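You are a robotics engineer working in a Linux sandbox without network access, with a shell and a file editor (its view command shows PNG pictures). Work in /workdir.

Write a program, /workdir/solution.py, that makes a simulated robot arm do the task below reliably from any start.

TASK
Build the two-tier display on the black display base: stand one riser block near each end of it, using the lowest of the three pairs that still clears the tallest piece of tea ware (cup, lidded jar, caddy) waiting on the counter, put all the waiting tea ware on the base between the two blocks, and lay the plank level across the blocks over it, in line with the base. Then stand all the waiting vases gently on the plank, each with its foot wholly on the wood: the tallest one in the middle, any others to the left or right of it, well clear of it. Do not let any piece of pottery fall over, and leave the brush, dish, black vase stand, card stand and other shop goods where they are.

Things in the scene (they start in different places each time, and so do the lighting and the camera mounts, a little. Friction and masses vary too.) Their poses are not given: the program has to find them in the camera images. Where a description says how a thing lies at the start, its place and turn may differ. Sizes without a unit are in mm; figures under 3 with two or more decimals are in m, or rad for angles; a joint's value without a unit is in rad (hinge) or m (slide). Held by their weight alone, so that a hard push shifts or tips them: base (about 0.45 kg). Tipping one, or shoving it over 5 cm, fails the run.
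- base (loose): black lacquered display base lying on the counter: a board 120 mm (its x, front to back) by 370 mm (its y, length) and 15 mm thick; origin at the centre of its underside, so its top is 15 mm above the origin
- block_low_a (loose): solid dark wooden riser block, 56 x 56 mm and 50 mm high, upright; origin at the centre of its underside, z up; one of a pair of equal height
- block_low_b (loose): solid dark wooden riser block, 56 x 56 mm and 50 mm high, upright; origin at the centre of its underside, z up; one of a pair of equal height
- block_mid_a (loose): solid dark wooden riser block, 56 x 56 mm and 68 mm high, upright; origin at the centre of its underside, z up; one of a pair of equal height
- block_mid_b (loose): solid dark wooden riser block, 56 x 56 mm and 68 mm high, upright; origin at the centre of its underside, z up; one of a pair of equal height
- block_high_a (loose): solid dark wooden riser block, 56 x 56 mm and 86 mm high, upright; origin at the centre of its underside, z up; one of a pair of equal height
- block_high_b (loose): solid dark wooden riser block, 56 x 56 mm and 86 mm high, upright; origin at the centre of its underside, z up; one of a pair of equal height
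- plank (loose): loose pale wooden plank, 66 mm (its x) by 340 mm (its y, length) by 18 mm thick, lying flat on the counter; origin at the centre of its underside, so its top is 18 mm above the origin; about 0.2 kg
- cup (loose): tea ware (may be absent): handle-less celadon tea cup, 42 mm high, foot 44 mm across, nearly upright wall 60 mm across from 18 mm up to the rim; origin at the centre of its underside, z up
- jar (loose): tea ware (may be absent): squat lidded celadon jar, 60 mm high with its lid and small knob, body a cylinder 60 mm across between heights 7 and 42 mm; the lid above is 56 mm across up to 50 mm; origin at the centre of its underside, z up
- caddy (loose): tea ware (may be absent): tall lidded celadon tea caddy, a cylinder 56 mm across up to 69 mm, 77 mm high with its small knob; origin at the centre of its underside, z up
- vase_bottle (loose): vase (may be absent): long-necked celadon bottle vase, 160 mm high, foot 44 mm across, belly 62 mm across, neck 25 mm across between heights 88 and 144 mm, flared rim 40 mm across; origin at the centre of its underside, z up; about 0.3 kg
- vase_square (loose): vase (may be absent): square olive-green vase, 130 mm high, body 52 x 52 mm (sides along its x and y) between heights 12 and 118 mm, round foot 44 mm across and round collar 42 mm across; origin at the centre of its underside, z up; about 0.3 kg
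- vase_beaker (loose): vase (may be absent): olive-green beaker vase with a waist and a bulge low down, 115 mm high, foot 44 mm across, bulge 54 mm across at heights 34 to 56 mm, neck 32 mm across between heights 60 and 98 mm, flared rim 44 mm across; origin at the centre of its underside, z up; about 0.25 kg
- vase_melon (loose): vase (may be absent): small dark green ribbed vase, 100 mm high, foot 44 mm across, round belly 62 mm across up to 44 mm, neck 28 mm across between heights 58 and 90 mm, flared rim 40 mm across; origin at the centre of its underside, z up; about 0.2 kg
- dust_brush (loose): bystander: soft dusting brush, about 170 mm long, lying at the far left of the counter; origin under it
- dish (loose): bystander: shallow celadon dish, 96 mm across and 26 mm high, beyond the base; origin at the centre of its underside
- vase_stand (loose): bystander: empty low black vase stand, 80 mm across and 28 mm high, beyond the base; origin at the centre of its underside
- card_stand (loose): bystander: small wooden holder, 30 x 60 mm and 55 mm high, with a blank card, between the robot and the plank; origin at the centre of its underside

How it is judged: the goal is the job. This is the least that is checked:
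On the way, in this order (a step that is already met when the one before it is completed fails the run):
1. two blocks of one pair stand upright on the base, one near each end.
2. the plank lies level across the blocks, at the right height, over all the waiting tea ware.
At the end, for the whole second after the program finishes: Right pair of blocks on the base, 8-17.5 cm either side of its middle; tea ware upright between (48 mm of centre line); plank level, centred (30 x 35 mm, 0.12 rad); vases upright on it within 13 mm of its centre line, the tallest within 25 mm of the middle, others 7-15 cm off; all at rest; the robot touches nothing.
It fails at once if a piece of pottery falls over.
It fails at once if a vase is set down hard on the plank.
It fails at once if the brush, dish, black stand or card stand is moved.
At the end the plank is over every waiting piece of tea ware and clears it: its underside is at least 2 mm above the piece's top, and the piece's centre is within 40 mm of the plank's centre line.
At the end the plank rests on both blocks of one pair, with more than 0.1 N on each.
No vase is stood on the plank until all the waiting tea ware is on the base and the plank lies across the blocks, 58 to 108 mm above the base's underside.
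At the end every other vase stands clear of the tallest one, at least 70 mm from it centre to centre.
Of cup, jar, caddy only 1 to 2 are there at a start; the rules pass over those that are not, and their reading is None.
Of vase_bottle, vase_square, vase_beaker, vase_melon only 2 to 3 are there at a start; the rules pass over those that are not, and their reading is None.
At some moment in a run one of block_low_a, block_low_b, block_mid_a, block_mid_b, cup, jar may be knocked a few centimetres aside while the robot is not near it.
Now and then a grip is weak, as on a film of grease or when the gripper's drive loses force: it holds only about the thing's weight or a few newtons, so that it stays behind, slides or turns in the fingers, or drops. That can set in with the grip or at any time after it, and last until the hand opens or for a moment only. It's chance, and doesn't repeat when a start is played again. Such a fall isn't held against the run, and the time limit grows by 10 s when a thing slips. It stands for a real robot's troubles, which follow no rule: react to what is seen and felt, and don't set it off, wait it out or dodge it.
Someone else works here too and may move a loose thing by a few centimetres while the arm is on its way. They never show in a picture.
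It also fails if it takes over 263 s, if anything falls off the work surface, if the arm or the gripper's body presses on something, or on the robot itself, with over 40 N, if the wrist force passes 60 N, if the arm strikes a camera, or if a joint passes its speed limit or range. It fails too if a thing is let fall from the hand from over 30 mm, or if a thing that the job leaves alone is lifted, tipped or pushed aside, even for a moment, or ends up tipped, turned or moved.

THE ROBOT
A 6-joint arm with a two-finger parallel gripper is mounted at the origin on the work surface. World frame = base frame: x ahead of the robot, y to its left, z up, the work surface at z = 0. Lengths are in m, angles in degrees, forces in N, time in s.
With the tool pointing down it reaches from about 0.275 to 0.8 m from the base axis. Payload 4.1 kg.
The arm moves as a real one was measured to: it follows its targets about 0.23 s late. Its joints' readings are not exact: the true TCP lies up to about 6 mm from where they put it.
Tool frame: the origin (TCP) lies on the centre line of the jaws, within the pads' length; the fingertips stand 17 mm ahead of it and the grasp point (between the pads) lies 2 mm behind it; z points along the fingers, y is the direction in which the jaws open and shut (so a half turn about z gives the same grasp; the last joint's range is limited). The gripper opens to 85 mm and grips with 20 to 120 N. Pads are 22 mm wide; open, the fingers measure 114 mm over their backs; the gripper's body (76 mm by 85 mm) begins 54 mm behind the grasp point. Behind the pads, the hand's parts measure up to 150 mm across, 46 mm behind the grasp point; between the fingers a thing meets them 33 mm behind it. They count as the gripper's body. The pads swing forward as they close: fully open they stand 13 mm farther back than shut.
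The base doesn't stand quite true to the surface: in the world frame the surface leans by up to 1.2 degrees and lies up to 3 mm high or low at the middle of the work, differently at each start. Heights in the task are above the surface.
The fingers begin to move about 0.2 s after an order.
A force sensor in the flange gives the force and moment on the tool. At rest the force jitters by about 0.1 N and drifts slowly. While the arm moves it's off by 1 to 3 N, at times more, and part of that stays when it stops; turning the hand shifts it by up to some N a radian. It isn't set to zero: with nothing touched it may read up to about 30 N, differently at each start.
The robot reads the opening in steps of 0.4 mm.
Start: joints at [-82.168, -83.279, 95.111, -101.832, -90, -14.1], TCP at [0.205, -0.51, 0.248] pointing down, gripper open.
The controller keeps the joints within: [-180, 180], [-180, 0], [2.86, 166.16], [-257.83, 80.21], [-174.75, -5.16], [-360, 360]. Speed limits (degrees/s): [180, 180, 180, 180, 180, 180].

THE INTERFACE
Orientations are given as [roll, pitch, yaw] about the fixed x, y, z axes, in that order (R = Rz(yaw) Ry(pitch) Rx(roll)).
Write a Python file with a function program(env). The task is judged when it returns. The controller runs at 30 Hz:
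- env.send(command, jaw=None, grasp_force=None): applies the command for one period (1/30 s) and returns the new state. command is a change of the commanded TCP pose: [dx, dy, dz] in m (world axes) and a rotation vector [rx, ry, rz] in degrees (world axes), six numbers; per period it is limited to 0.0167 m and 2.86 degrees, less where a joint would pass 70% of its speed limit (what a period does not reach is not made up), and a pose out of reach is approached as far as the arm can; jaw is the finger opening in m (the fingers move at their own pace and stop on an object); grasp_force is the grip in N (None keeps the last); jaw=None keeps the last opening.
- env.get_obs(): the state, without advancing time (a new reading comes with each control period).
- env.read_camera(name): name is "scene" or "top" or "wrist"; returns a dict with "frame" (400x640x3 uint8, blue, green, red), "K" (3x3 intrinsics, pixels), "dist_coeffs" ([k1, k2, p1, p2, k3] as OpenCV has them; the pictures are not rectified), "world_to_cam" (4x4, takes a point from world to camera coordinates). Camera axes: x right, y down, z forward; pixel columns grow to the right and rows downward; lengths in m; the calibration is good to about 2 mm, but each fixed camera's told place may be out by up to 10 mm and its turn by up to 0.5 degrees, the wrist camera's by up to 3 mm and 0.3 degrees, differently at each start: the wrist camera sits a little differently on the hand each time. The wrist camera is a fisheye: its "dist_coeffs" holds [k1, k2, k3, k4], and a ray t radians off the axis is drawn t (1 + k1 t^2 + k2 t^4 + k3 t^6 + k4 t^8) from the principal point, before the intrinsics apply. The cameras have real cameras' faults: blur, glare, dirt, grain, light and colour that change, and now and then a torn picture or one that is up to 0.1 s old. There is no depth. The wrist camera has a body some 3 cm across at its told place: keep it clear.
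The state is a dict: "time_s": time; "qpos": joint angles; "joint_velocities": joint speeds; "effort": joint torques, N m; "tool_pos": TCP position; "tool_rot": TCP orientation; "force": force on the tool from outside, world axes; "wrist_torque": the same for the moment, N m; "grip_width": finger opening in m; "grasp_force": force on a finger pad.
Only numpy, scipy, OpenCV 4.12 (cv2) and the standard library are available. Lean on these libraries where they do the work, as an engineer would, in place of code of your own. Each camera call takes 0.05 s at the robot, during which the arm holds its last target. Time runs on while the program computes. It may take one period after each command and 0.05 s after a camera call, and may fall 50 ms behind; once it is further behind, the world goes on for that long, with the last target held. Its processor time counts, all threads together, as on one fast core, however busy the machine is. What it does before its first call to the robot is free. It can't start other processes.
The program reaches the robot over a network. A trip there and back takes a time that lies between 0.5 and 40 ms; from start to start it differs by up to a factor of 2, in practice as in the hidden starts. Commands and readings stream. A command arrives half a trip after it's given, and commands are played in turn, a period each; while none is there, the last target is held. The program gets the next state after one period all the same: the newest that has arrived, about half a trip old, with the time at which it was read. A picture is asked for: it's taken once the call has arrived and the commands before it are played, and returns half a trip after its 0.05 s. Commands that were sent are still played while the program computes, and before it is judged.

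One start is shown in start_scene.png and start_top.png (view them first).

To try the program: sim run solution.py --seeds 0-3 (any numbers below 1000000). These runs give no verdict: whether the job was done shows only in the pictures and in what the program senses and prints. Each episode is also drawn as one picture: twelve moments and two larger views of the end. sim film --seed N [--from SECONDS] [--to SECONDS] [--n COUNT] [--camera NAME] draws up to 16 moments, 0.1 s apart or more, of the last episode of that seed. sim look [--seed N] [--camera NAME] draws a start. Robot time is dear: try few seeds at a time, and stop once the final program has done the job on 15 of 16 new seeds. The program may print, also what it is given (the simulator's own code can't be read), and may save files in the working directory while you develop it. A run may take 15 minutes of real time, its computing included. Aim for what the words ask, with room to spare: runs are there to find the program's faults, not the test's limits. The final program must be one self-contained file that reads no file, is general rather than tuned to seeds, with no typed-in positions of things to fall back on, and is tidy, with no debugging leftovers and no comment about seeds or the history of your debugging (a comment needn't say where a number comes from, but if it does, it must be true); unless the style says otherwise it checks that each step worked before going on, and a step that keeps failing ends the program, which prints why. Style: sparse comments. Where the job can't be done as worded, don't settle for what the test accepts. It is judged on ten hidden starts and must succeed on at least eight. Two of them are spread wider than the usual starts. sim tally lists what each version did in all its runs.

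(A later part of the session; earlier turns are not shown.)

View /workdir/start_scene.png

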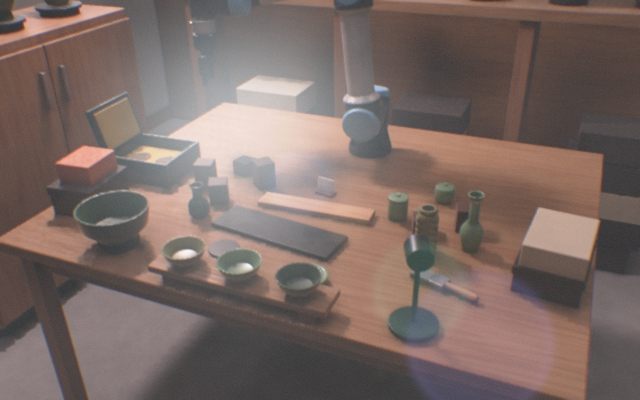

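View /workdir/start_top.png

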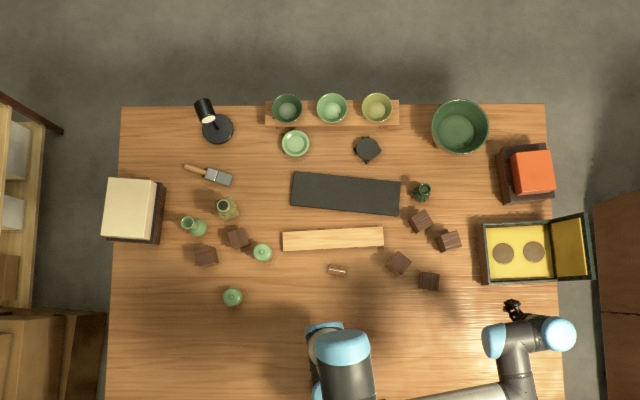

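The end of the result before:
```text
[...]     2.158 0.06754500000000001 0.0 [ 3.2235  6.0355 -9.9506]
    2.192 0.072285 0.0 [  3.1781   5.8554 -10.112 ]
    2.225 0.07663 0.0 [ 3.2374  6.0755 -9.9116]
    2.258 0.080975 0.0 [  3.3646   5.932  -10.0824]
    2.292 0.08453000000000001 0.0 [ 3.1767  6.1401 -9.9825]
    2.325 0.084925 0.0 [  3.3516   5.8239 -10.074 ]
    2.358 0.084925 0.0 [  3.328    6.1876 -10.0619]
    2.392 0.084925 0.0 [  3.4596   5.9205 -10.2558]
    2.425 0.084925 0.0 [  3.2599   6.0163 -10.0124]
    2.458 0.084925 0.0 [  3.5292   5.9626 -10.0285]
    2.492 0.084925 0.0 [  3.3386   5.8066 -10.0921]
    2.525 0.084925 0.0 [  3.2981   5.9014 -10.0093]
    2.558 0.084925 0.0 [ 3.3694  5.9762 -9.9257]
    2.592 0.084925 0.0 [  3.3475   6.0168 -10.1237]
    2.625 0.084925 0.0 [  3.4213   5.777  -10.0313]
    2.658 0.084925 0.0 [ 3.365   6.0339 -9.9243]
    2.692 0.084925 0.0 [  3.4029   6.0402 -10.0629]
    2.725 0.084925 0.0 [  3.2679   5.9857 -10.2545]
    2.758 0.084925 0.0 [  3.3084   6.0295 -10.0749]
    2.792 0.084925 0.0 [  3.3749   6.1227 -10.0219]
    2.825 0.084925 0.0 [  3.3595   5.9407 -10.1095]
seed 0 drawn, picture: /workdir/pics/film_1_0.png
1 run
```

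```bash
cd /workdir; cat > dev/survey.py <<'E'
import numpy as np, pickle, time, os
from scipy.spatial.transform import Rotation as Rot
def RR(yaw): return Rot.from_euler('xyz',[180,0,yaw],degrees=True)
def program(env):
    np.set_printoptions(precision=4,suppress=True)
    o=env.get_obs()
    st=dict(p=o['tool_pos'].copy(),R=Rot.from_euler('xyz',o['tool_rot'],degrees=True),yaw=o['tool_rot'][2])
    log=[];shots=[]
    def shot(n):
        c=env.read_camera(n); c['name']=n; c['obs']=env.get_obs(); shots.append(c)
    def move(p,yaw):
        p=np.array(p);p0=st['p'].copy();y0=st['yaw']
        d=np.linalg.norm(p-p0)
        T=max(1.875*d/0.45,np.sqrt(5.8*d/1.5),1.875*abs(yaw-y0)/80,0.2);n=int(T*30)+1
        for i in range(1,n+1):
            t=i/n;s=t**3*(10-15*t+6*t*t)
            q=p0+s*(p-p0);R=RR(y0+s*(yaw-y0))
            o=env.send(np.r_[q-st['p'],(R*st['R'].inv()).as_rotvec(degrees=True)])
            st['p']=q;st['R']=R;log.append((q,o))
        st['yaw']=yaw
        for i in range(16):
            o=env.send([0]*6);log.append((q,o))
        print(o['time_s'],o['tool_pos']-p,o['tool_rot'],o['force'])
    for n in ('top','top','scene','scene','wrist'): shot(n)
    for a in (-50,-32,-12,12,32,50):
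        move([0.47*np.cos(np.radians(a)),0.47*np.sin(np.radians(a)),0.24],a)
        shot('wrist');shot('wrist')
    move([0.46,0.3,0.22],100);shot('wrist');shot('wrist')
    move([0.52,0.0,0.2],0);shot('wrist');shot('wrist')
    k=0
    while True:
        try: f=open(f'/workdir/dev/data/s{k}.pkl','xb');break
        except FileExistsError: k+=1
    pickle.dump((shots,log),f);print('saved',k)
E
sim run dev/survey.py --seeds 0-5; ls dev/data
```

```text
seed 0: ran (15.12 s)
  peaks (forces smoothed over 0.04 s; joint_speed as a share of its limit): {'wrist_N': 1.34, 'joint_speed': 0.51}
  printed:
    1.6333 [-0.0002 -0.0004  0.0001] [-179.9993   -0.004   -50.0405] [-0.4276  5.9345 -9.8253]
    3.0417 [-0.0002 -0.0003 -0.    ] [-179.9996   -0.0003  -32.0501] [ -3.704    5.2041 -10.0579]
    4.4833 [-0.0001 -0.0004  0.    ] [-179.9989   -0.0005  -12.0486] [ -7.0986   2.7604 -10.3581]
    6.025 [ 0.     -0.0004  0.    ] [179.9998  -0.0023  11.953 ] [-9.2938 -1.0694 -9.994 ]
    7.4583 [ 0.0002 -0.0004  0.    ] [-179.9976   -0.0009   31.9511] [ -9.9608  -5.2249 -10.206 ]
    8.8667 [ 0.0003 -0.0003  0.    ] [179.9989  -0.0006  49.9511] [ -9.5211  -8.3084 -10.2198]
    10.7083 [-0.0001  0.0001  0.    ] [-179.9991   -0.0024   99.9422] [ -3.4227 -15.1923  -9.9694]
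    13.7167 [0. 0. 0.] [179.9994  -0.0015   0.0165] [ -8.842    1.3965 -10.0913]
    saved 2
seed 1: ran (15.1 s)
  peaks (forces smoothed over 0.04 s; joint_speed as a share of its limit): {'wrist_N': 1.34, 'joint_speed': 0.51}
  printed:
    1.625 [-0.0002 -0.0004  0.0001] [179.9996  -0.003  -50.0426] [ 2.5411 -4.058  -2.4661]
    3.0333 [-0.0002 -0.0003  0.    ] [-180.       -0.0017  -32.0481] [ 3.4741 -1.8478 -2.4178]
    4.4667 [-0.0001 -0.0004  0.    ] [179.9992  -0.0021 -12.0486] [ 3.4765  0.5062 -2.9536]
    6.0083 [ 0.     -0.0004 -0.    ] [-179.9986    0.0008   11.9517] [ 2.6072  3.5826 -2.5741]
    7.4417 [ 0.0002 -0.0004  0.    ] [179.9995  -0.0008  31.9504] [ 1.1471  5.4337 -2.3043]
    8.85 [ 0.0003 -0.0003  0.    ] [-179.9996   -0.0003   49.9511] [-0.2792  7.0085 -2.441 ]
    10.6917 [-0.0002  0.0001  0.    ] [-179.9993   -0.0011   99.9449] [-6.7837  7.1373 -2.6017]
    13.6917 [-0.      0.0001  0.    ] [179.9994   0.0014   0.0186] [ 3.8747  2.6936 -2.3965]
    saved 3
seed 2: ran (15.11 s)
  peaks (forces smoothed over 0.04 s; joint_speed as a share of its limit): {'wrist_N': 1.34, 'joint_speed': 0.51}
  printed:
    1.6333 [-0.0002 -0.0004  0.    ] [-179.9987   -0.002   -50.0398] [-0.062  -1.9776 -8.5757]
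    3.0333 [-0.0002 -0.0003  0.    ] [-179.9985   -0.0014  -32.0481] [-0.1041 -1.0014 -8.883 ]
    4.475 [-0.0001 -0.0004  0.    ] [179.9996  -0.003  -12.0486] [ 0.1267  0.4928 -8.1585]
    6.0167 [ 0.     -0.0004  0.    ] [-179.9978   -0.0038   11.9537] [-1.2052  1.1013 -8.5287]
    7.45 [ 0.0002 -0.0004  0.    ] [179.9987  -0.0013  31.9497] [-1.8206  1.5411 -8.7127]
    8.8583 [ 0.0003 -0.0003 -0.    ] [-179.9979    0.0006   49.9505] [-2.3465  1.2577 -8.5487]
    10.7 [-0.0002  0.0001  0.    ] [-179.9999   -0.0019   99.9449] [-4.5784  1.0365 -8.6006]
    13.7 [-0.      0.0001  0.    ] [179.9997  -0.003    0.0199] [-0.6723  0.8872 -8.7263]
    saved 0
seed 3: ran (15.12 s)
  peaks (forces smoothed over 0.04 s; joint_speed as a share of its limit): {'wrist_N': 1.34, 'joint_speed': 0.51}; upsets: ['block_low_a was moved 25 mm at 9.7 s']
  printed:
    1.6333 [-0.0002 -0.0004  0.    ] [179.9965  -0.0013 -50.0412] [ 1.763  -0.1224  0.0598]
    3.0417 [-0.0002 -0.0003  0.    ] [179.9985  -0.0019 -32.0515] [ 1.6206  0.0245 -0.0295]
    4.4833 [-0.0001 -0.0004 -0.    ] [179.9995   0.0014 -12.0493] [0.3035 0.2173 0.5003]
    6.0167 [ 0.     -0.0004  0.    ] [-179.9996   -0.0003   11.9537] [ 0.0303  0.1124 -0.2776]
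    7.4583 [ 0.0002 -0.0004  0.    ] [179.9989  -0.0006  31.9511] [-0.9157 -0.7625 -0.1706]
    8.8667 [ 0.0003 -0.0003  0.    ] [179.9983  -0.0026  49.9505] [-0.8794 -1.1064 -0.2223]
    10.7083 [-0.0002  0.0001  0.    ] [-179.9997    0.001    99.9456] [-0.7491 -2.7975  0.143 ]
    13.7167 [-0.      0.0001 -0.    ] [179.9994   0.0014   0.0199] [ 0.4224  0.7593 -0.1427]
    saved 1
seed 4: ran (15.12 s)
  peaks (forces smoothed over 0.04 s; joint_speed as a share of its limit): {'wrist_N': 1.33, 'joint_speed': 0.51}
  printed:
    1.6333 [-0.0002 -0.0004  0.0001] [179.9966  -0.0035 -50.0405] [-6.3933 -2.4705 -2.1538]
    3.0417 [-0.0002 -0.0003  0.    ] [179.9987  -0.0013 -32.0487] [-4.7121 -3.0159 -2.264 ]
    4.4833 [-0.0001 -0.0004  0.    ] [-179.9998   -0.001   -12.0479] [-2.6683 -3.2215 -2.3178]
    6.025 [ 0.     -0.0004  0.    ] [179.9992  -0.0043  11.953 ] [-0.281  -2.6485 -2.1878]
    7.4667 [ 0.0002 -0.0004  0.    ] [179.9987  -0.0013  31.9497] [ 1.669  -1.3526 -2.4378]
    8.875 [ 0.0003 -0.0003  0.    ] [179.9994  -0.0036  49.9518] [ 2.4834 -0.7288 -2.1656]
    10.7083 [-0.0002  0.      0.    ] [179.9976   0.0005  99.9456] [ 2.2979  4.8356 -2.1164]
    13.7167 [-0.  0.  0.] [179.9984  -0.0026   0.0186] [-1.4514 -2.2427 -2.0554]
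    saved 5
seed 5: ran (15.13 s)
  peaks (forces smoothed over 0.04 s; joint_speed as a share of its limit): {'wrist_N': 1.33, 'joint_speed': 0.51}
  printed:
    1.6333 [-0.0002 -0.0003  0.    ] [-179.9982    0.0021  -50.0412] [ 0.0855 -7.924  -1.3663]
    3.0417 [-0.0002 -0.0003 -0.    ] [-179.9984    0.0036  -32.0487] [-0.5867 -8.833  -1.5701]
    4.4833 [-0.0001 -0.0004  0.    ] [-179.9996   -0.0003  -12.05  ] [ -1.3489 -10.0096  -1.0588]
    6.025 [ 0.     -0.0004 -0.    ] [179.9995   0.0014  11.9503] [ -1.5349 -11.7438  -1.3313]
    7.4667 [ 0.0002 -0.0004 -0.    ] [179.9997   0.002   31.9497] [ -0.9598 -13.7355  -1.5519]
    8.875 [ 0.0003 -0.0003 -0.    ] [-179.9992    0.001    49.9518] [ -0.0674 -14.6265  -0.9983]
    10.7167 [-0.0002  0.0001  0.    ] [-179.9999    0.0023   99.9401] [  3.3169 -15.5679  -1.3807]
    13.725 [-0.      0.0001 -0.    ] [-179.9997    0.0018    0.0206] [ -1.616  -10.6404  -1.6888]
    saved 4
seed 0 drawn, picture: /workdir/pics/film_7_0.png
seed 1 drawn, picture: /workdir/pics/film_7_1.png
seed 2 drawn, picture: /workdir/pics/film_7_2.png
seed 3 drawn, picture: /workdir/pics/film_7_3.png
seed 4 drawn, picture: /workdir/pics/film_7_4.png
seed 5 drawn, picture: /workdir/pics/film_7_5.png
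6 run
s0.pkl
s1.pkl
s2.pkl
s3.pkl
s4.pkl
s5.pkl
```

```bash
cd /workdir/dev/data; mv s2.pkl a0.pkl; mv s3.pkl a1.pkl; mv s0.pkl a2.pkl; mv s1.pkl a3.pkl; mv s5.pkl a4.pkl; mv s4.pkl a5.pkl; cd /workdir; python3 -c "
import cv2,numpy as np,pickle
for k in (0,2):
    S,_=pickle.load(open(f'dev/data/a{k}.pkl','rb'))
    I=[s['frame'] for s in S[5::2]]
    cv2.imwrite(f'm{k}.png',np.vstack([np.hstack(I[i:i+2]) for i in range(0,8,2)]))
from scipy.spatial.transform import Rotation as Rot
np.set_printoptions(precision=4,suppress=True)
for k in range(6):
  S,_=pickle.load(open(f'dev/data/a{k}.pkl','rb'))
  print(S[0]['K'][[0,0,1],[0,2,2]],np.linalg.inv(S[0]['world_to_cam'])[:3,3],np.linalg.inv(S[2]['world_to_cam'])[:3,3],S[4]['K'][[0,0,1],[0,2,2]],S[4]['dist_coeffs'])
  for c in S[4::8]:
    o=c['obs'];T=np.eye(4);T[:3,:3]=Rot.from_euler('xyz',o['tool_rot'],degrees=True).as_matrix();T[:3,3]=o['tool_pos']
    print((np.linalg.inv(T)@np.linalg.inv(c['world_to_cam']))[:3,2:].T.ravel())
"
```

View /workdir/m0.png

View /workdir/m2.png

```text
[507.     324.6111 216.1667] [ 0.2844 -0.0057  1.7181] [1.8734 0.6217 0.8935] [246.688 319.104 209.38 ] [-0.0226  0.0027 -0.0017 -0.    ]
[-0.2623  0.0008  0.965   0.0662 -0.0247 -0.125 ]
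[-0.2623  0.0007  0.965   0.0661 -0.0246 -0.125 ]
[-0.2623  0.0008  0.965   0.0662 -0.0247 -0.125 ]
[507.     324.6111 216.1667] [0.2901 0.0274 1.7377] [1.8914 0.6123 0.8194] [246.688 319.104 209.38 ] [-0.0226  0.0027 -0.0017 -0.    ]
[-0.2623  0.0008  0.965   0.0662 -0.0247 -0.125 ]
[-0.2624  0.0007  0.965   0.0661 -0.0245 -0.125 ]
[-0.2623  0.0008  0.965   0.0662 -0.0248 -0.125 ]
[507.     324.6111 216.1667] [0.2701 0.0164 1.7417] [1.8881 0.6289 0.879 ] [246.688 319.104 209.38 ] [-0.0226  0.0027 -0.0017 -0.    ]
[-0.2623  0.0008  0.965   0.0662 -0.0248 -0.125 ]
[-0.2623  0.0007  0.965   0.0661 -0.0246 -0.125 ]
[-0.2623  0.0008  0.965   0.0662 -0.0248 -0.125 ]
[507.     324.6111 216.1667] [0.2543 0.014  1.7354] [1.8742 0.6214 0.8956] [246.688 319.104 209.38 ] [-0.0226  0.0027 -0.0017 -0.    ]
[-0.2623  0.0008  0.965   0.0662 -0.0247 -0.125 ]
[-0.2623  0.0007  0.965   0.0662 -0.0247 -0.125 ]
[-0.2623  0.0008  0.965   0.0662 -0.0248 -0.125 ]
[507.     324.6111 216.1667] [0.2836 0.018  1.7412] [1.899  0.6534 0.8559] [246.688 319.104 209.38 ] [-0.0226  0.0027 -0.0017 -0.    ]
[-0.2624  0.0008  0.965   0.0662 -0.0247 -0.125 ]
[-0.2623  0.0007  0.965   0.0662 -0.0246 -0.125 ]
[-0.2623  0.0008  0.965   0.0662 -0.0247 -0.125 ]
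[507.     324.6111 216.1667] [0.274  0.0065 1.7231] [1.8817 0.6069 0.8776] [246.688 319.104 209.38 ] [-0.0226  0.0027 -0.0017 -0.    ]
[-0.2623  0.0008  0.965   0.0662 -0.0247 -0.125 ]
[-0.2623  0.0007  0.965   0.0662 -0.0247 -0.125 ]
[-0.2623  0.0008  0.965   0.0662 -0.0247 -0.125 ]
```

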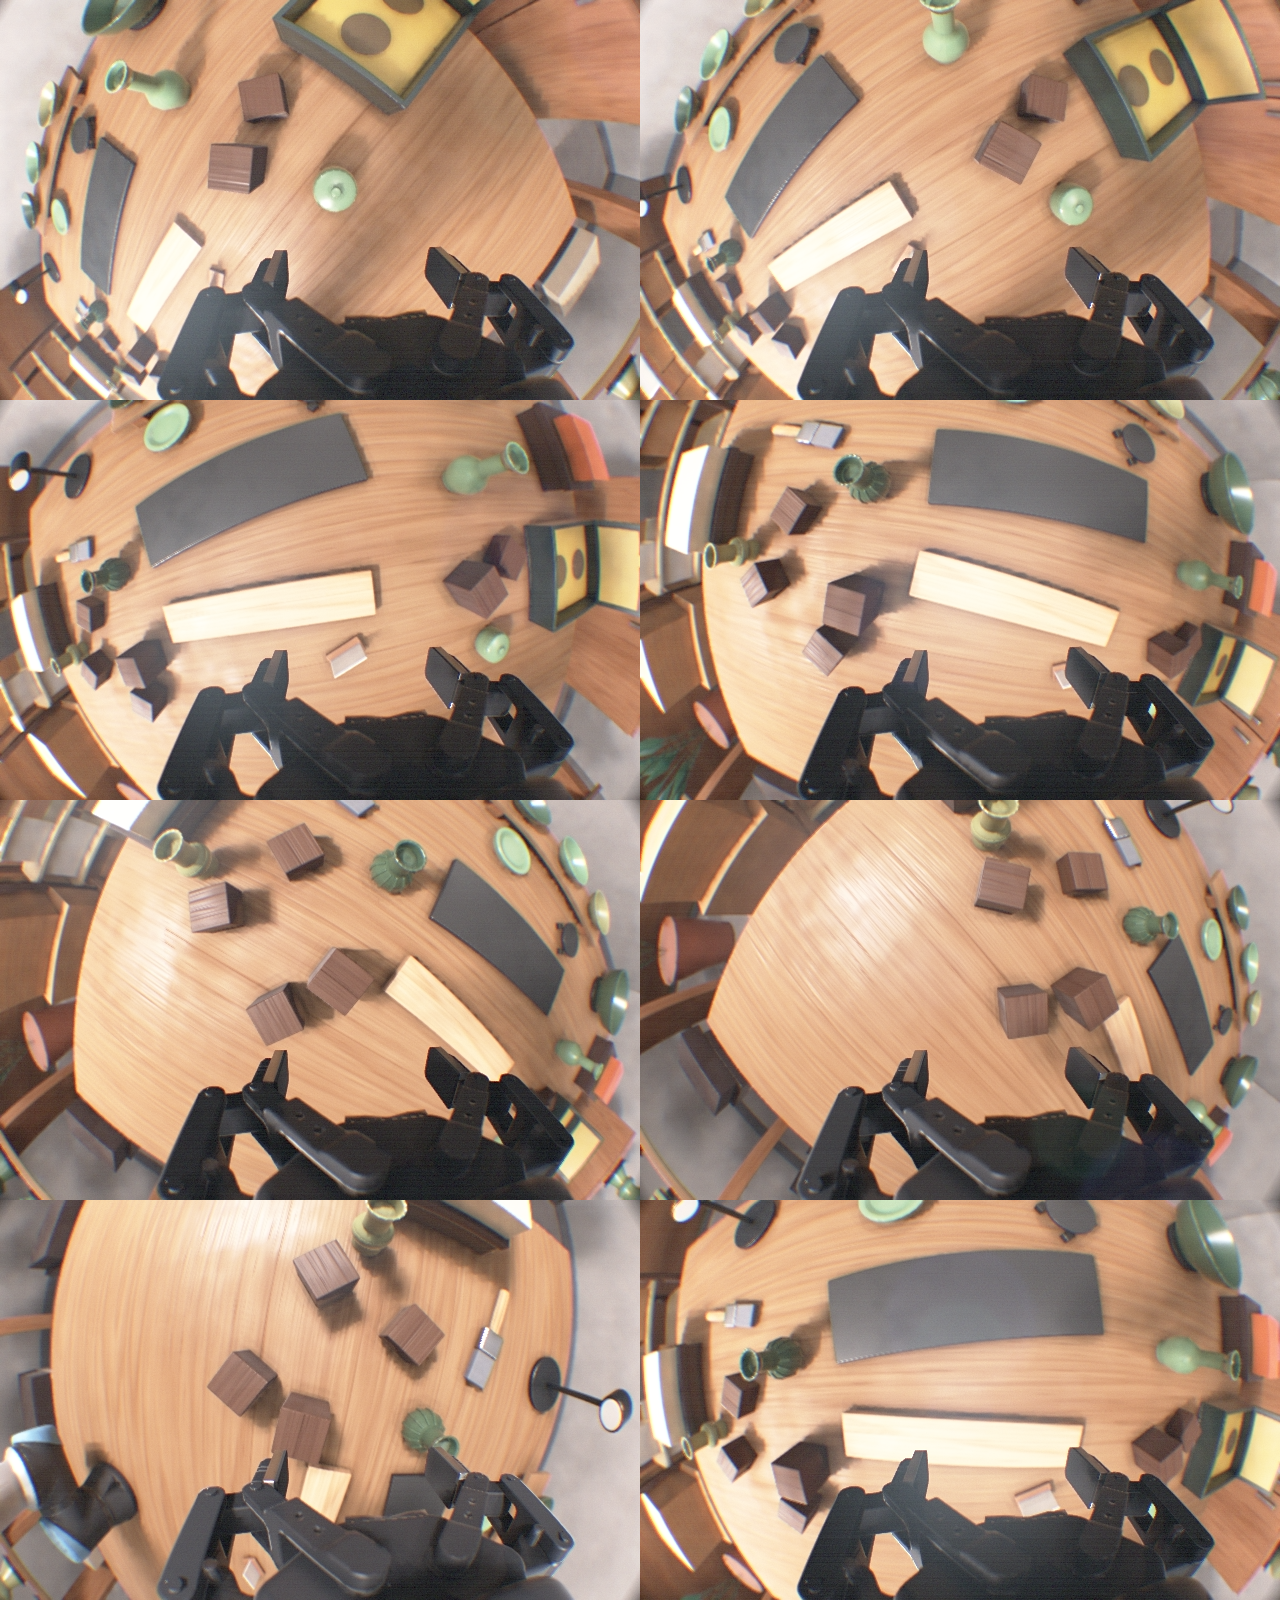

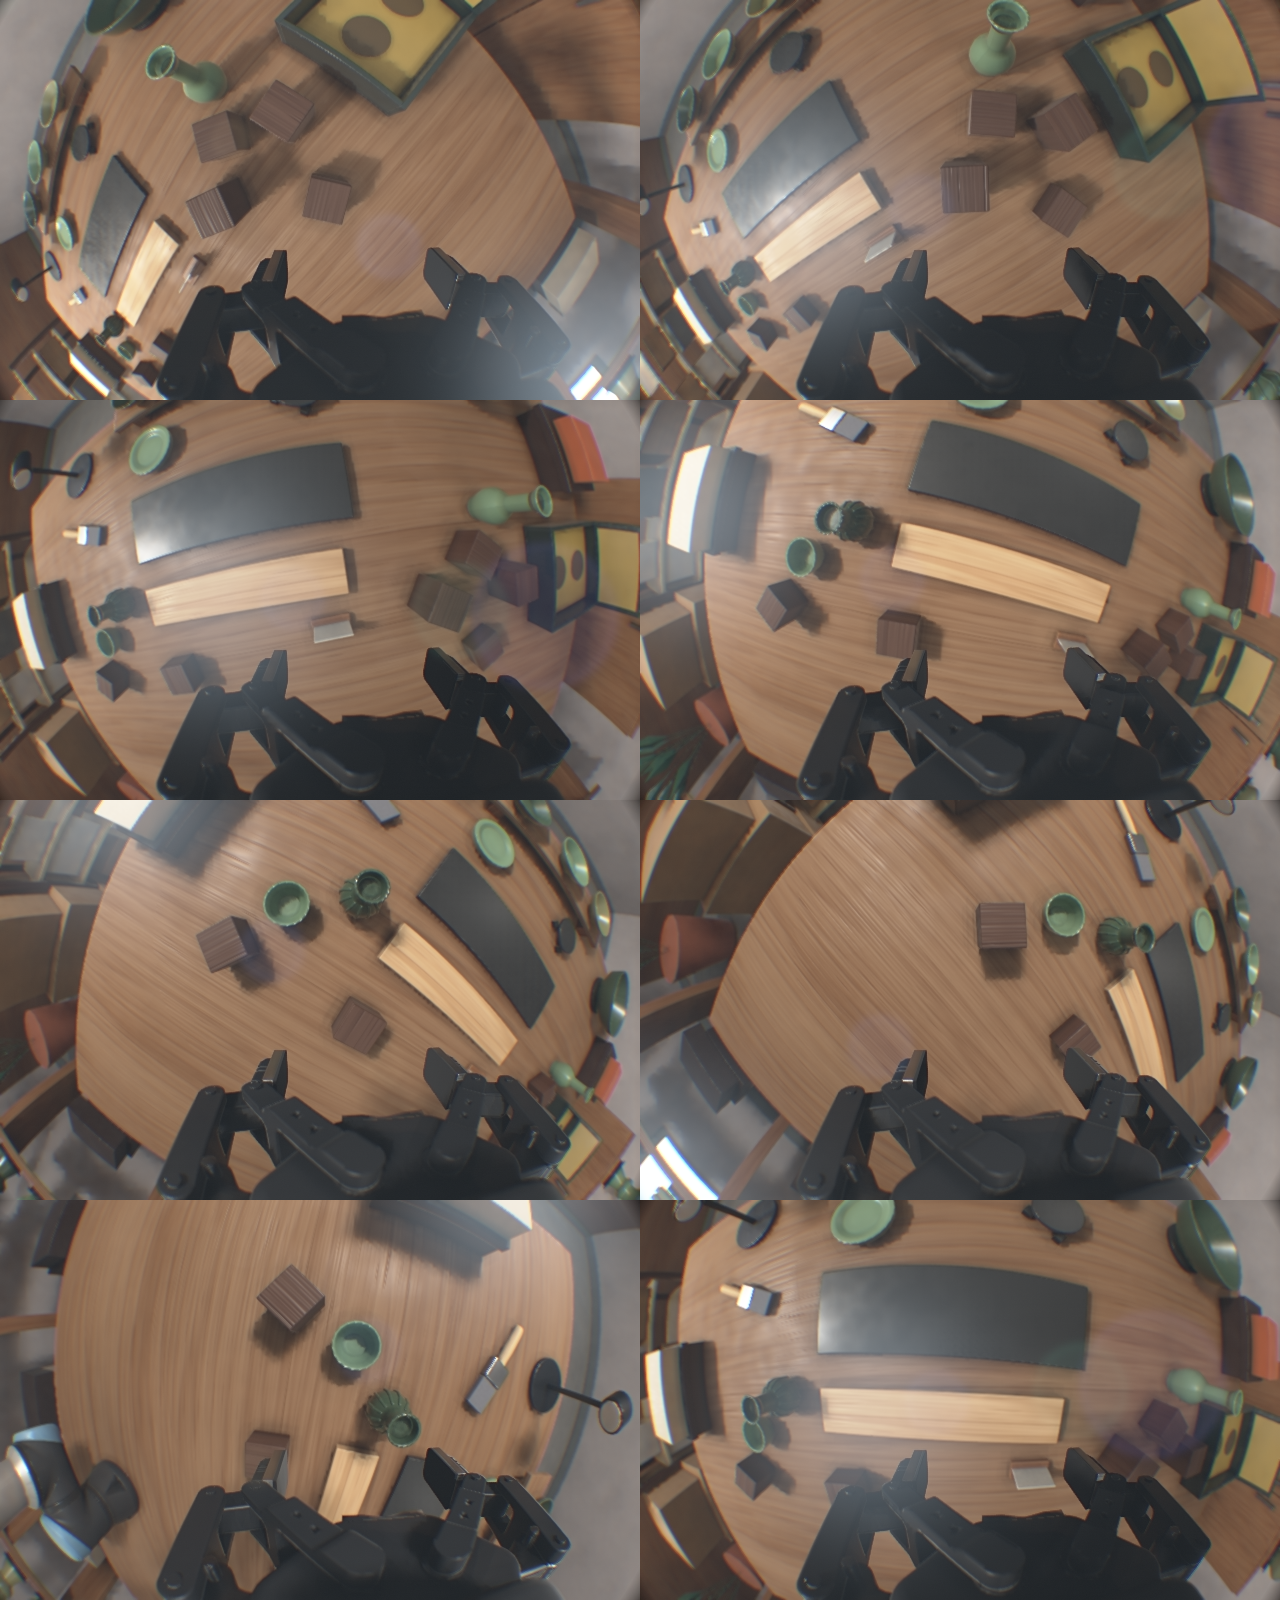

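```bash
cd /workdir; python3 -c "
import cv2,numpy as np,pickle
rows=[]
for k,j in ((0,13),(2,5),(3,13),(4,7),(5,13),(1,9)):
    S,L=pickle.load(open(f'dev/data/a{k}.pkl','rb'))
    I=S[j]['frame'];F=np.log(cv2.GaussianBlur(I.astype(np.float32),(0,0),1)+12)
    g=F[...,1]-.5*(F[...,0]+F[...,2]);w=F[...,2]-F[...,0]
    f=lambda a:cv2.cvtColor(np.clip(a,0,255).astype(np.uint8),cv2.COLOR_GRAY2BGR)
    rows.append(np.hstack([I,f(128+g*500),f(60+w*250)])[:320])
cv2.imwrite('m.png',np.vstack(rows))
np.set_printoptions(precision=4,suppress=True)
for q,o in L[55:130]: print(round(o['time_s'],3),q,o['tool_pos']-q,o['force'])
"
```

View /workdir/m.png

```text
2.233 [ 0.3762 -0.2748  0.24  ] [-0.0439 -0.0519 -0.    ] [ 4.3351 -3.7103 -3.2978]
2.267 [ 0.3823 -0.2678  0.24  ] [-0.0436 -0.0519 -0.    ] [ 3.5746 -3.9025 -1.7399]
2.3 [ 0.3875 -0.2619  0.24  ] [-0.0422 -0.0505  0.    ] [ 4.0238 -2.9984 -2.274 ]
2.333 [ 0.3916 -0.2571  0.24  ] [-0.0398 -0.0479  0.    ] [ 3.3391 -3.2212 -2.061 ]
2.367 [ 0.3947 -0.2535  0.24  ] [-0.0364 -0.0441  0.    ] [ 4.011  -2.2466 -2.1054]
2.4 [ 0.3968 -0.2511  0.24  ] [-0.0322 -0.0394  0.0001] [ 3.9434 -3.234  -1.2756]
2.433 [ 0.398  -0.2497  0.24  ] [-0.0276 -0.0341  0.    ] [ 3.06   -3.2914 -2.6739]
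2.467 [ 0.3985 -0.2491  0.24  ] [-0.0229 -0.0284  0.0001] [ 4.0087 -2.4941 -2.6185]
2.5 [ 0.3986 -0.2491  0.24  ] [-0.0184 -0.023   0.0001] [ 4.565  -1.0024 -2.5845]
2.533 [ 0.3986 -0.2491  0.24  ] [-0.0145 -0.0183  0.0001] [ 3.5865 -0.6278 -2.4327]
2.567 [ 0.3986 -0.2491  0.24  ] [-0.0113 -0.0144  0.0001] [ 4.211  -1.2562 -3.409 ]
2.6 [ 0.3986 -0.2491  0.24  ] [-0.0087 -0.0112  0.    ] [ 3.5469 -0.9803 -2.5009]
2.633 [ 0.3986 -0.2491  0.24  ] [-0.0067 -0.0086  0.    ] [ 3.8792 -1.4112 -2.1027]
2.667 [ 0.3986 -0.2491  0.24  ] [-0.0051 -0.0066  0.    ] [ 3.6869 -1.7137 -1.9133]
2.7 [ 0.3986 -0.2491  0.24  ] [-0.0039 -0.0051  0.    ] [ 3.6046 -1.9919 -2.1253]
2.733 [ 0.3986 -0.2491  0.24  ] [-0.003  -0.0038  0.    ] [ 3.1587 -1.8657 -2.5115]
2.767 [ 0.3986 -0.2491  0.24  ] [-0.0023 -0.0029  0.    ] [ 3.2166 -1.8155 -2.3826]
2.8 [ 0.3986 -0.2491  0.24  ] [-0.0017 -0.0022  0.    ] [ 3.3604 -1.7269 -2.3952]
2.833 [ 0.3986 -0.2491  0.24  ] [-0.0013 -0.0017  0.    ] [ 3.5132 -1.686  -2.6191]
2.867 [ 0.3986 -0.2491  0.24  ] [-0.001  -0.0013  0.    ] [ 3.4008 -1.6214 -2.5164]
2.9 [ 0.3986 -0.2491  0.24  ] [-0.0007 -0.001   0.    ] [ 3.075  -1.8679 -2.6709]
2.933 [ 0.3986 -0.2491  0.24  ] [-0.0006 -0.0007  0.    ] [ 2.9308 -2.0626 -2.3656]
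2.967 [ 0.3986 -0.2491  0.24  ] [-0.0004 -0.0005  0.    ] [ 2.9496 -1.9832 -2.4829]
3.0 [ 0.3986 -0.2491  0.24  ] [-0.0003 -0.0004  0.    ] [ 2.8089 -2.1063 -2.4664]
3.033 [ 0.3986 -0.2491  0.24  ] [-0.0002 -0.0003  0.    ] [ 3.4741 -1.8478 -2.4178]
3.167 [ 0.3986 -0.249   0.24  ] [-0.0001 -0.0002  0.    ] [ 3.1178 -2.0089 -2.4686]
3.2 [ 0.3989 -0.2483  0.24  ] [-0.0004 -0.0008 -0.    ] [ 3.4034 -1.8257 -2.4793]
3.233 [ 0.3996 -0.2466  0.24  ] [-0.001  -0.0025  0.    ] [ 3.4097 -1.9685 -2.6181]
3.267 [ 0.4008 -0.2437  0.24  ] [-0.0022 -0.0053 -0.    ] [ 3.2035 -2.0972 -2.6091]
3.3 [ 0.4025 -0.2393  0.24  ] [-0.0038 -0.0095  0.    ] [ 2.8333 -2.5318 -2.5253]
3.333 [ 0.4049 -0.2334  0.24  ] [-0.006  -0.0148  0.    ] [ 2.5907 -2.4911 -2.874 ]
3.367 [ 0.4079 -0.226   0.24  ] [-0.0085 -0.0212 -0.    ] [ 2.5353 -2.6127 -2.7084]
3.4 [ 0.4114 -0.2173  0.24  ] [-0.0114 -0.0282 -0.    ] [ 3.1096 -3.4508 -2.222 ]
3.433 [ 0.4154 -0.2074  0.24  ] [-0.0143 -0.0355 -0.    ] [ 3.4271 -3.2199 -2.0949]
3.467 [ 0.4198 -0.1966  0.24  ] [-0.0172 -0.0429 -0.    ] [ 3.0786 -3.0483 -2.4121]
3.5 [ 0.4244 -0.1852  0.24  ] [-0.0199 -0.0498 -0.    ] [ 2.6113 -2.8232 -3.2631]
3.533 [ 0.4292 -0.1734  0.24  ] [-0.0222 -0.056  -0.0001] [ 0.8039 -2.9543 -3.1488]
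3.567 [ 0.4339 -0.1616  0.24  ] [-0.0241 -0.0612 -0.0001] [ 2.0524 -3.1335 -3.9999]
3.6 [ 0.4385 -0.1502  0.24  ] [-0.0255 -0.0651 -0.    ] [ 3.1835 -2.9324 -4.1683]
3.633 [ 0.4429 -0.1394  0.24  ] [-0.0262 -0.0675 -0.    ] [ 3.7176 -2.3071 -4.0597]
3.667 [ 0.4469 -0.1295  0.24  ] [-0.0263 -0.0684 -0.    ] [ 2.6759 -1.5592 -3.4676]
3.7 [ 0.4504 -0.1208  0.24  ] [-0.0257 -0.0675 -0.    ] [ 3.3081 -1.9117 -3.9586]
3.733 [ 0.4534 -0.1134  0.24  ] [-0.0246 -0.0651  0.    ] [ 4.279  -0.5316 -3.2307]
3.767 [ 0.4558 -0.1075  0.24  ] [-0.0228 -0.0611  0.    ] [ 4.2998  0.2461 -3.1041]
3.8 [ 0.4576 -0.1031  0.24  ] [-0.0206 -0.0558  0.    ] [ 5.2071 -0.1858 -2.6069]
3.833 [ 0.4587 -0.1001  0.24  ] [-0.0181 -0.0495  0.    ] [ 3.8392  0.4168 -3.0569]
3.867 [ 0.4594 -0.0985  0.24  ] [-0.0154 -0.0425  0.    ] [ 3.5944  0.7791 -3.6939]
3.9 [ 0.4597 -0.0978  0.24  ] [-0.0126 -0.0354  0.0001] [ 3.1896  1.0227 -3.257 ]
3.933 [ 0.4597 -0.0977  0.24  ] [-0.01   -0.0285  0.0001] [ 2.8878  1.3277 -4.6861]
3.967 [ 0.4597 -0.0977  0.24  ] [-0.0078 -0.0226  0.    ] [ 3.683   1.55   -4.6646]
4.0 [ 0.4597 -0.0977  0.24  ] [-0.0061 -0.0177  0.0001] [ 3.8932  1.6761 -3.4084]
4.033 [ 0.4597 -0.0977  0.24  ] [-0.0047 -0.0138  0.    ] [ 3.9473  2.2165 -3.1866]
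4.067 [ 0.4597 -0.0977  0.24  ] [-0.0036 -0.0106  0.0001] [ 4.4127  1.9725 -2.5236]
4.1 [ 0.4597 -0.0977  0.24  ] [-0.0027 -0.0081  0.    ] [ 3.7764  1.121  -3.0178]
4.133 [ 0.4597 -0.0977  0.24  ] [-0.0021 -0.0062  0.    ] [ 4.1612  0.7964 -2.5445]
4.167 [ 0.4597 -0.0977  0.24  ] [-0.0016 -0.0047  0.    ] [ 3.6396  0.9091 -2.5877]
4.2 [ 0.4597 -0.0977  0.24  ] [-0.0012 -0.0036  0.    ] [ 3.7752  0.2049 -2.6066]
4.233 [ 0.4597 -0.0977  0.24  ] [-0.0009 -0.0027  0.    ] [ 4.0493  0.2064 -2.9184]
4.267 [ 0.4597 -0.0977  0.24  ] [-0.0007 -0.0021  0.    ] [ 3.9865  0.4888 -2.4962]
4.3 [ 0.4597 -0.0977  0.24  ] [-0.0005 -0.0016  0.    ] [ 3.7481  0.7995 -2.5408]
4.333 [ 0.4597 -0.0977  0.24  ] [-0.0004 -0.0012  0.    ] [ 3.519   0.65   -2.4222]
4.367 [ 0.4597 -0.0977  0.24  ] [-0.0003 -0.0009  0.    ] [ 3.5631  0.5622 -2.4073]
4.4 [ 0.4597 -0.0977  0.24  ] [-0.0002 -0.0007  0.    ] [ 3.3711  0.6376 -2.5513]
4.433 [ 0.4597 -0.0977  0.24  ] [-0.0002 -0.0005  0.    ] [ 3.478   0.4419 -2.7716]
4.467 [ 0.4597 -0.0977  0.24  ] [-0.0001 -0.0004  0.    ] [ 3.4765  0.5062 -2.9536]
4.608 [ 0.4597 -0.0976  0.24  ] [-0.     -0.0002  0.    ] [ 3.5319  0.3926 -2.909 ]
4.642 [ 0.4597 -0.097   0.24  ] [-0.     -0.0008 -0.    ] [ 3.5534  0.2735 -2.7252]
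4.675 [ 0.4597 -0.0955  0.24  ] [-0.     -0.0023  0.    ] [ 3.4644  0.1006 -2.9235]
4.708 [ 0.4597 -0.0927  0.24  ] [-0.    -0.005  0.   ] [ 3.6602 -0.1408 -2.9508]
4.742 [ 0.4597 -0.0885  0.24  ] [-0.    -0.009  0.   ] [ 3.947   0.0647 -2.7942]
4.775 [ 0.4597 -0.0828  0.24  ] [-0.     -0.0141 -0.    ] [ 3.7444 -0.012  -2.295 ]
4.808 [ 0.4597 -0.0755  0.24  ] [ 0.     -0.0204 -0.    ] [ 3.9009 -0.1088 -2.2662]
4.842 [ 0.4597 -0.0668  0.24  ] [ 0.     -0.0275 -0.    ] [ 4.23   -0.3355 -2.3119]
4.875 [ 0.4597 -0.0567  0.24  ] [ 0.0001 -0.0352 -0.    ] [ 4.2818 -0.6102 -2.1626]
4.908 [ 0.4597 -0.0454  0.24  ] [ 0.0001 -0.0431 -0.0001] [ 3.5071 -0.9583 -2.9785]
```

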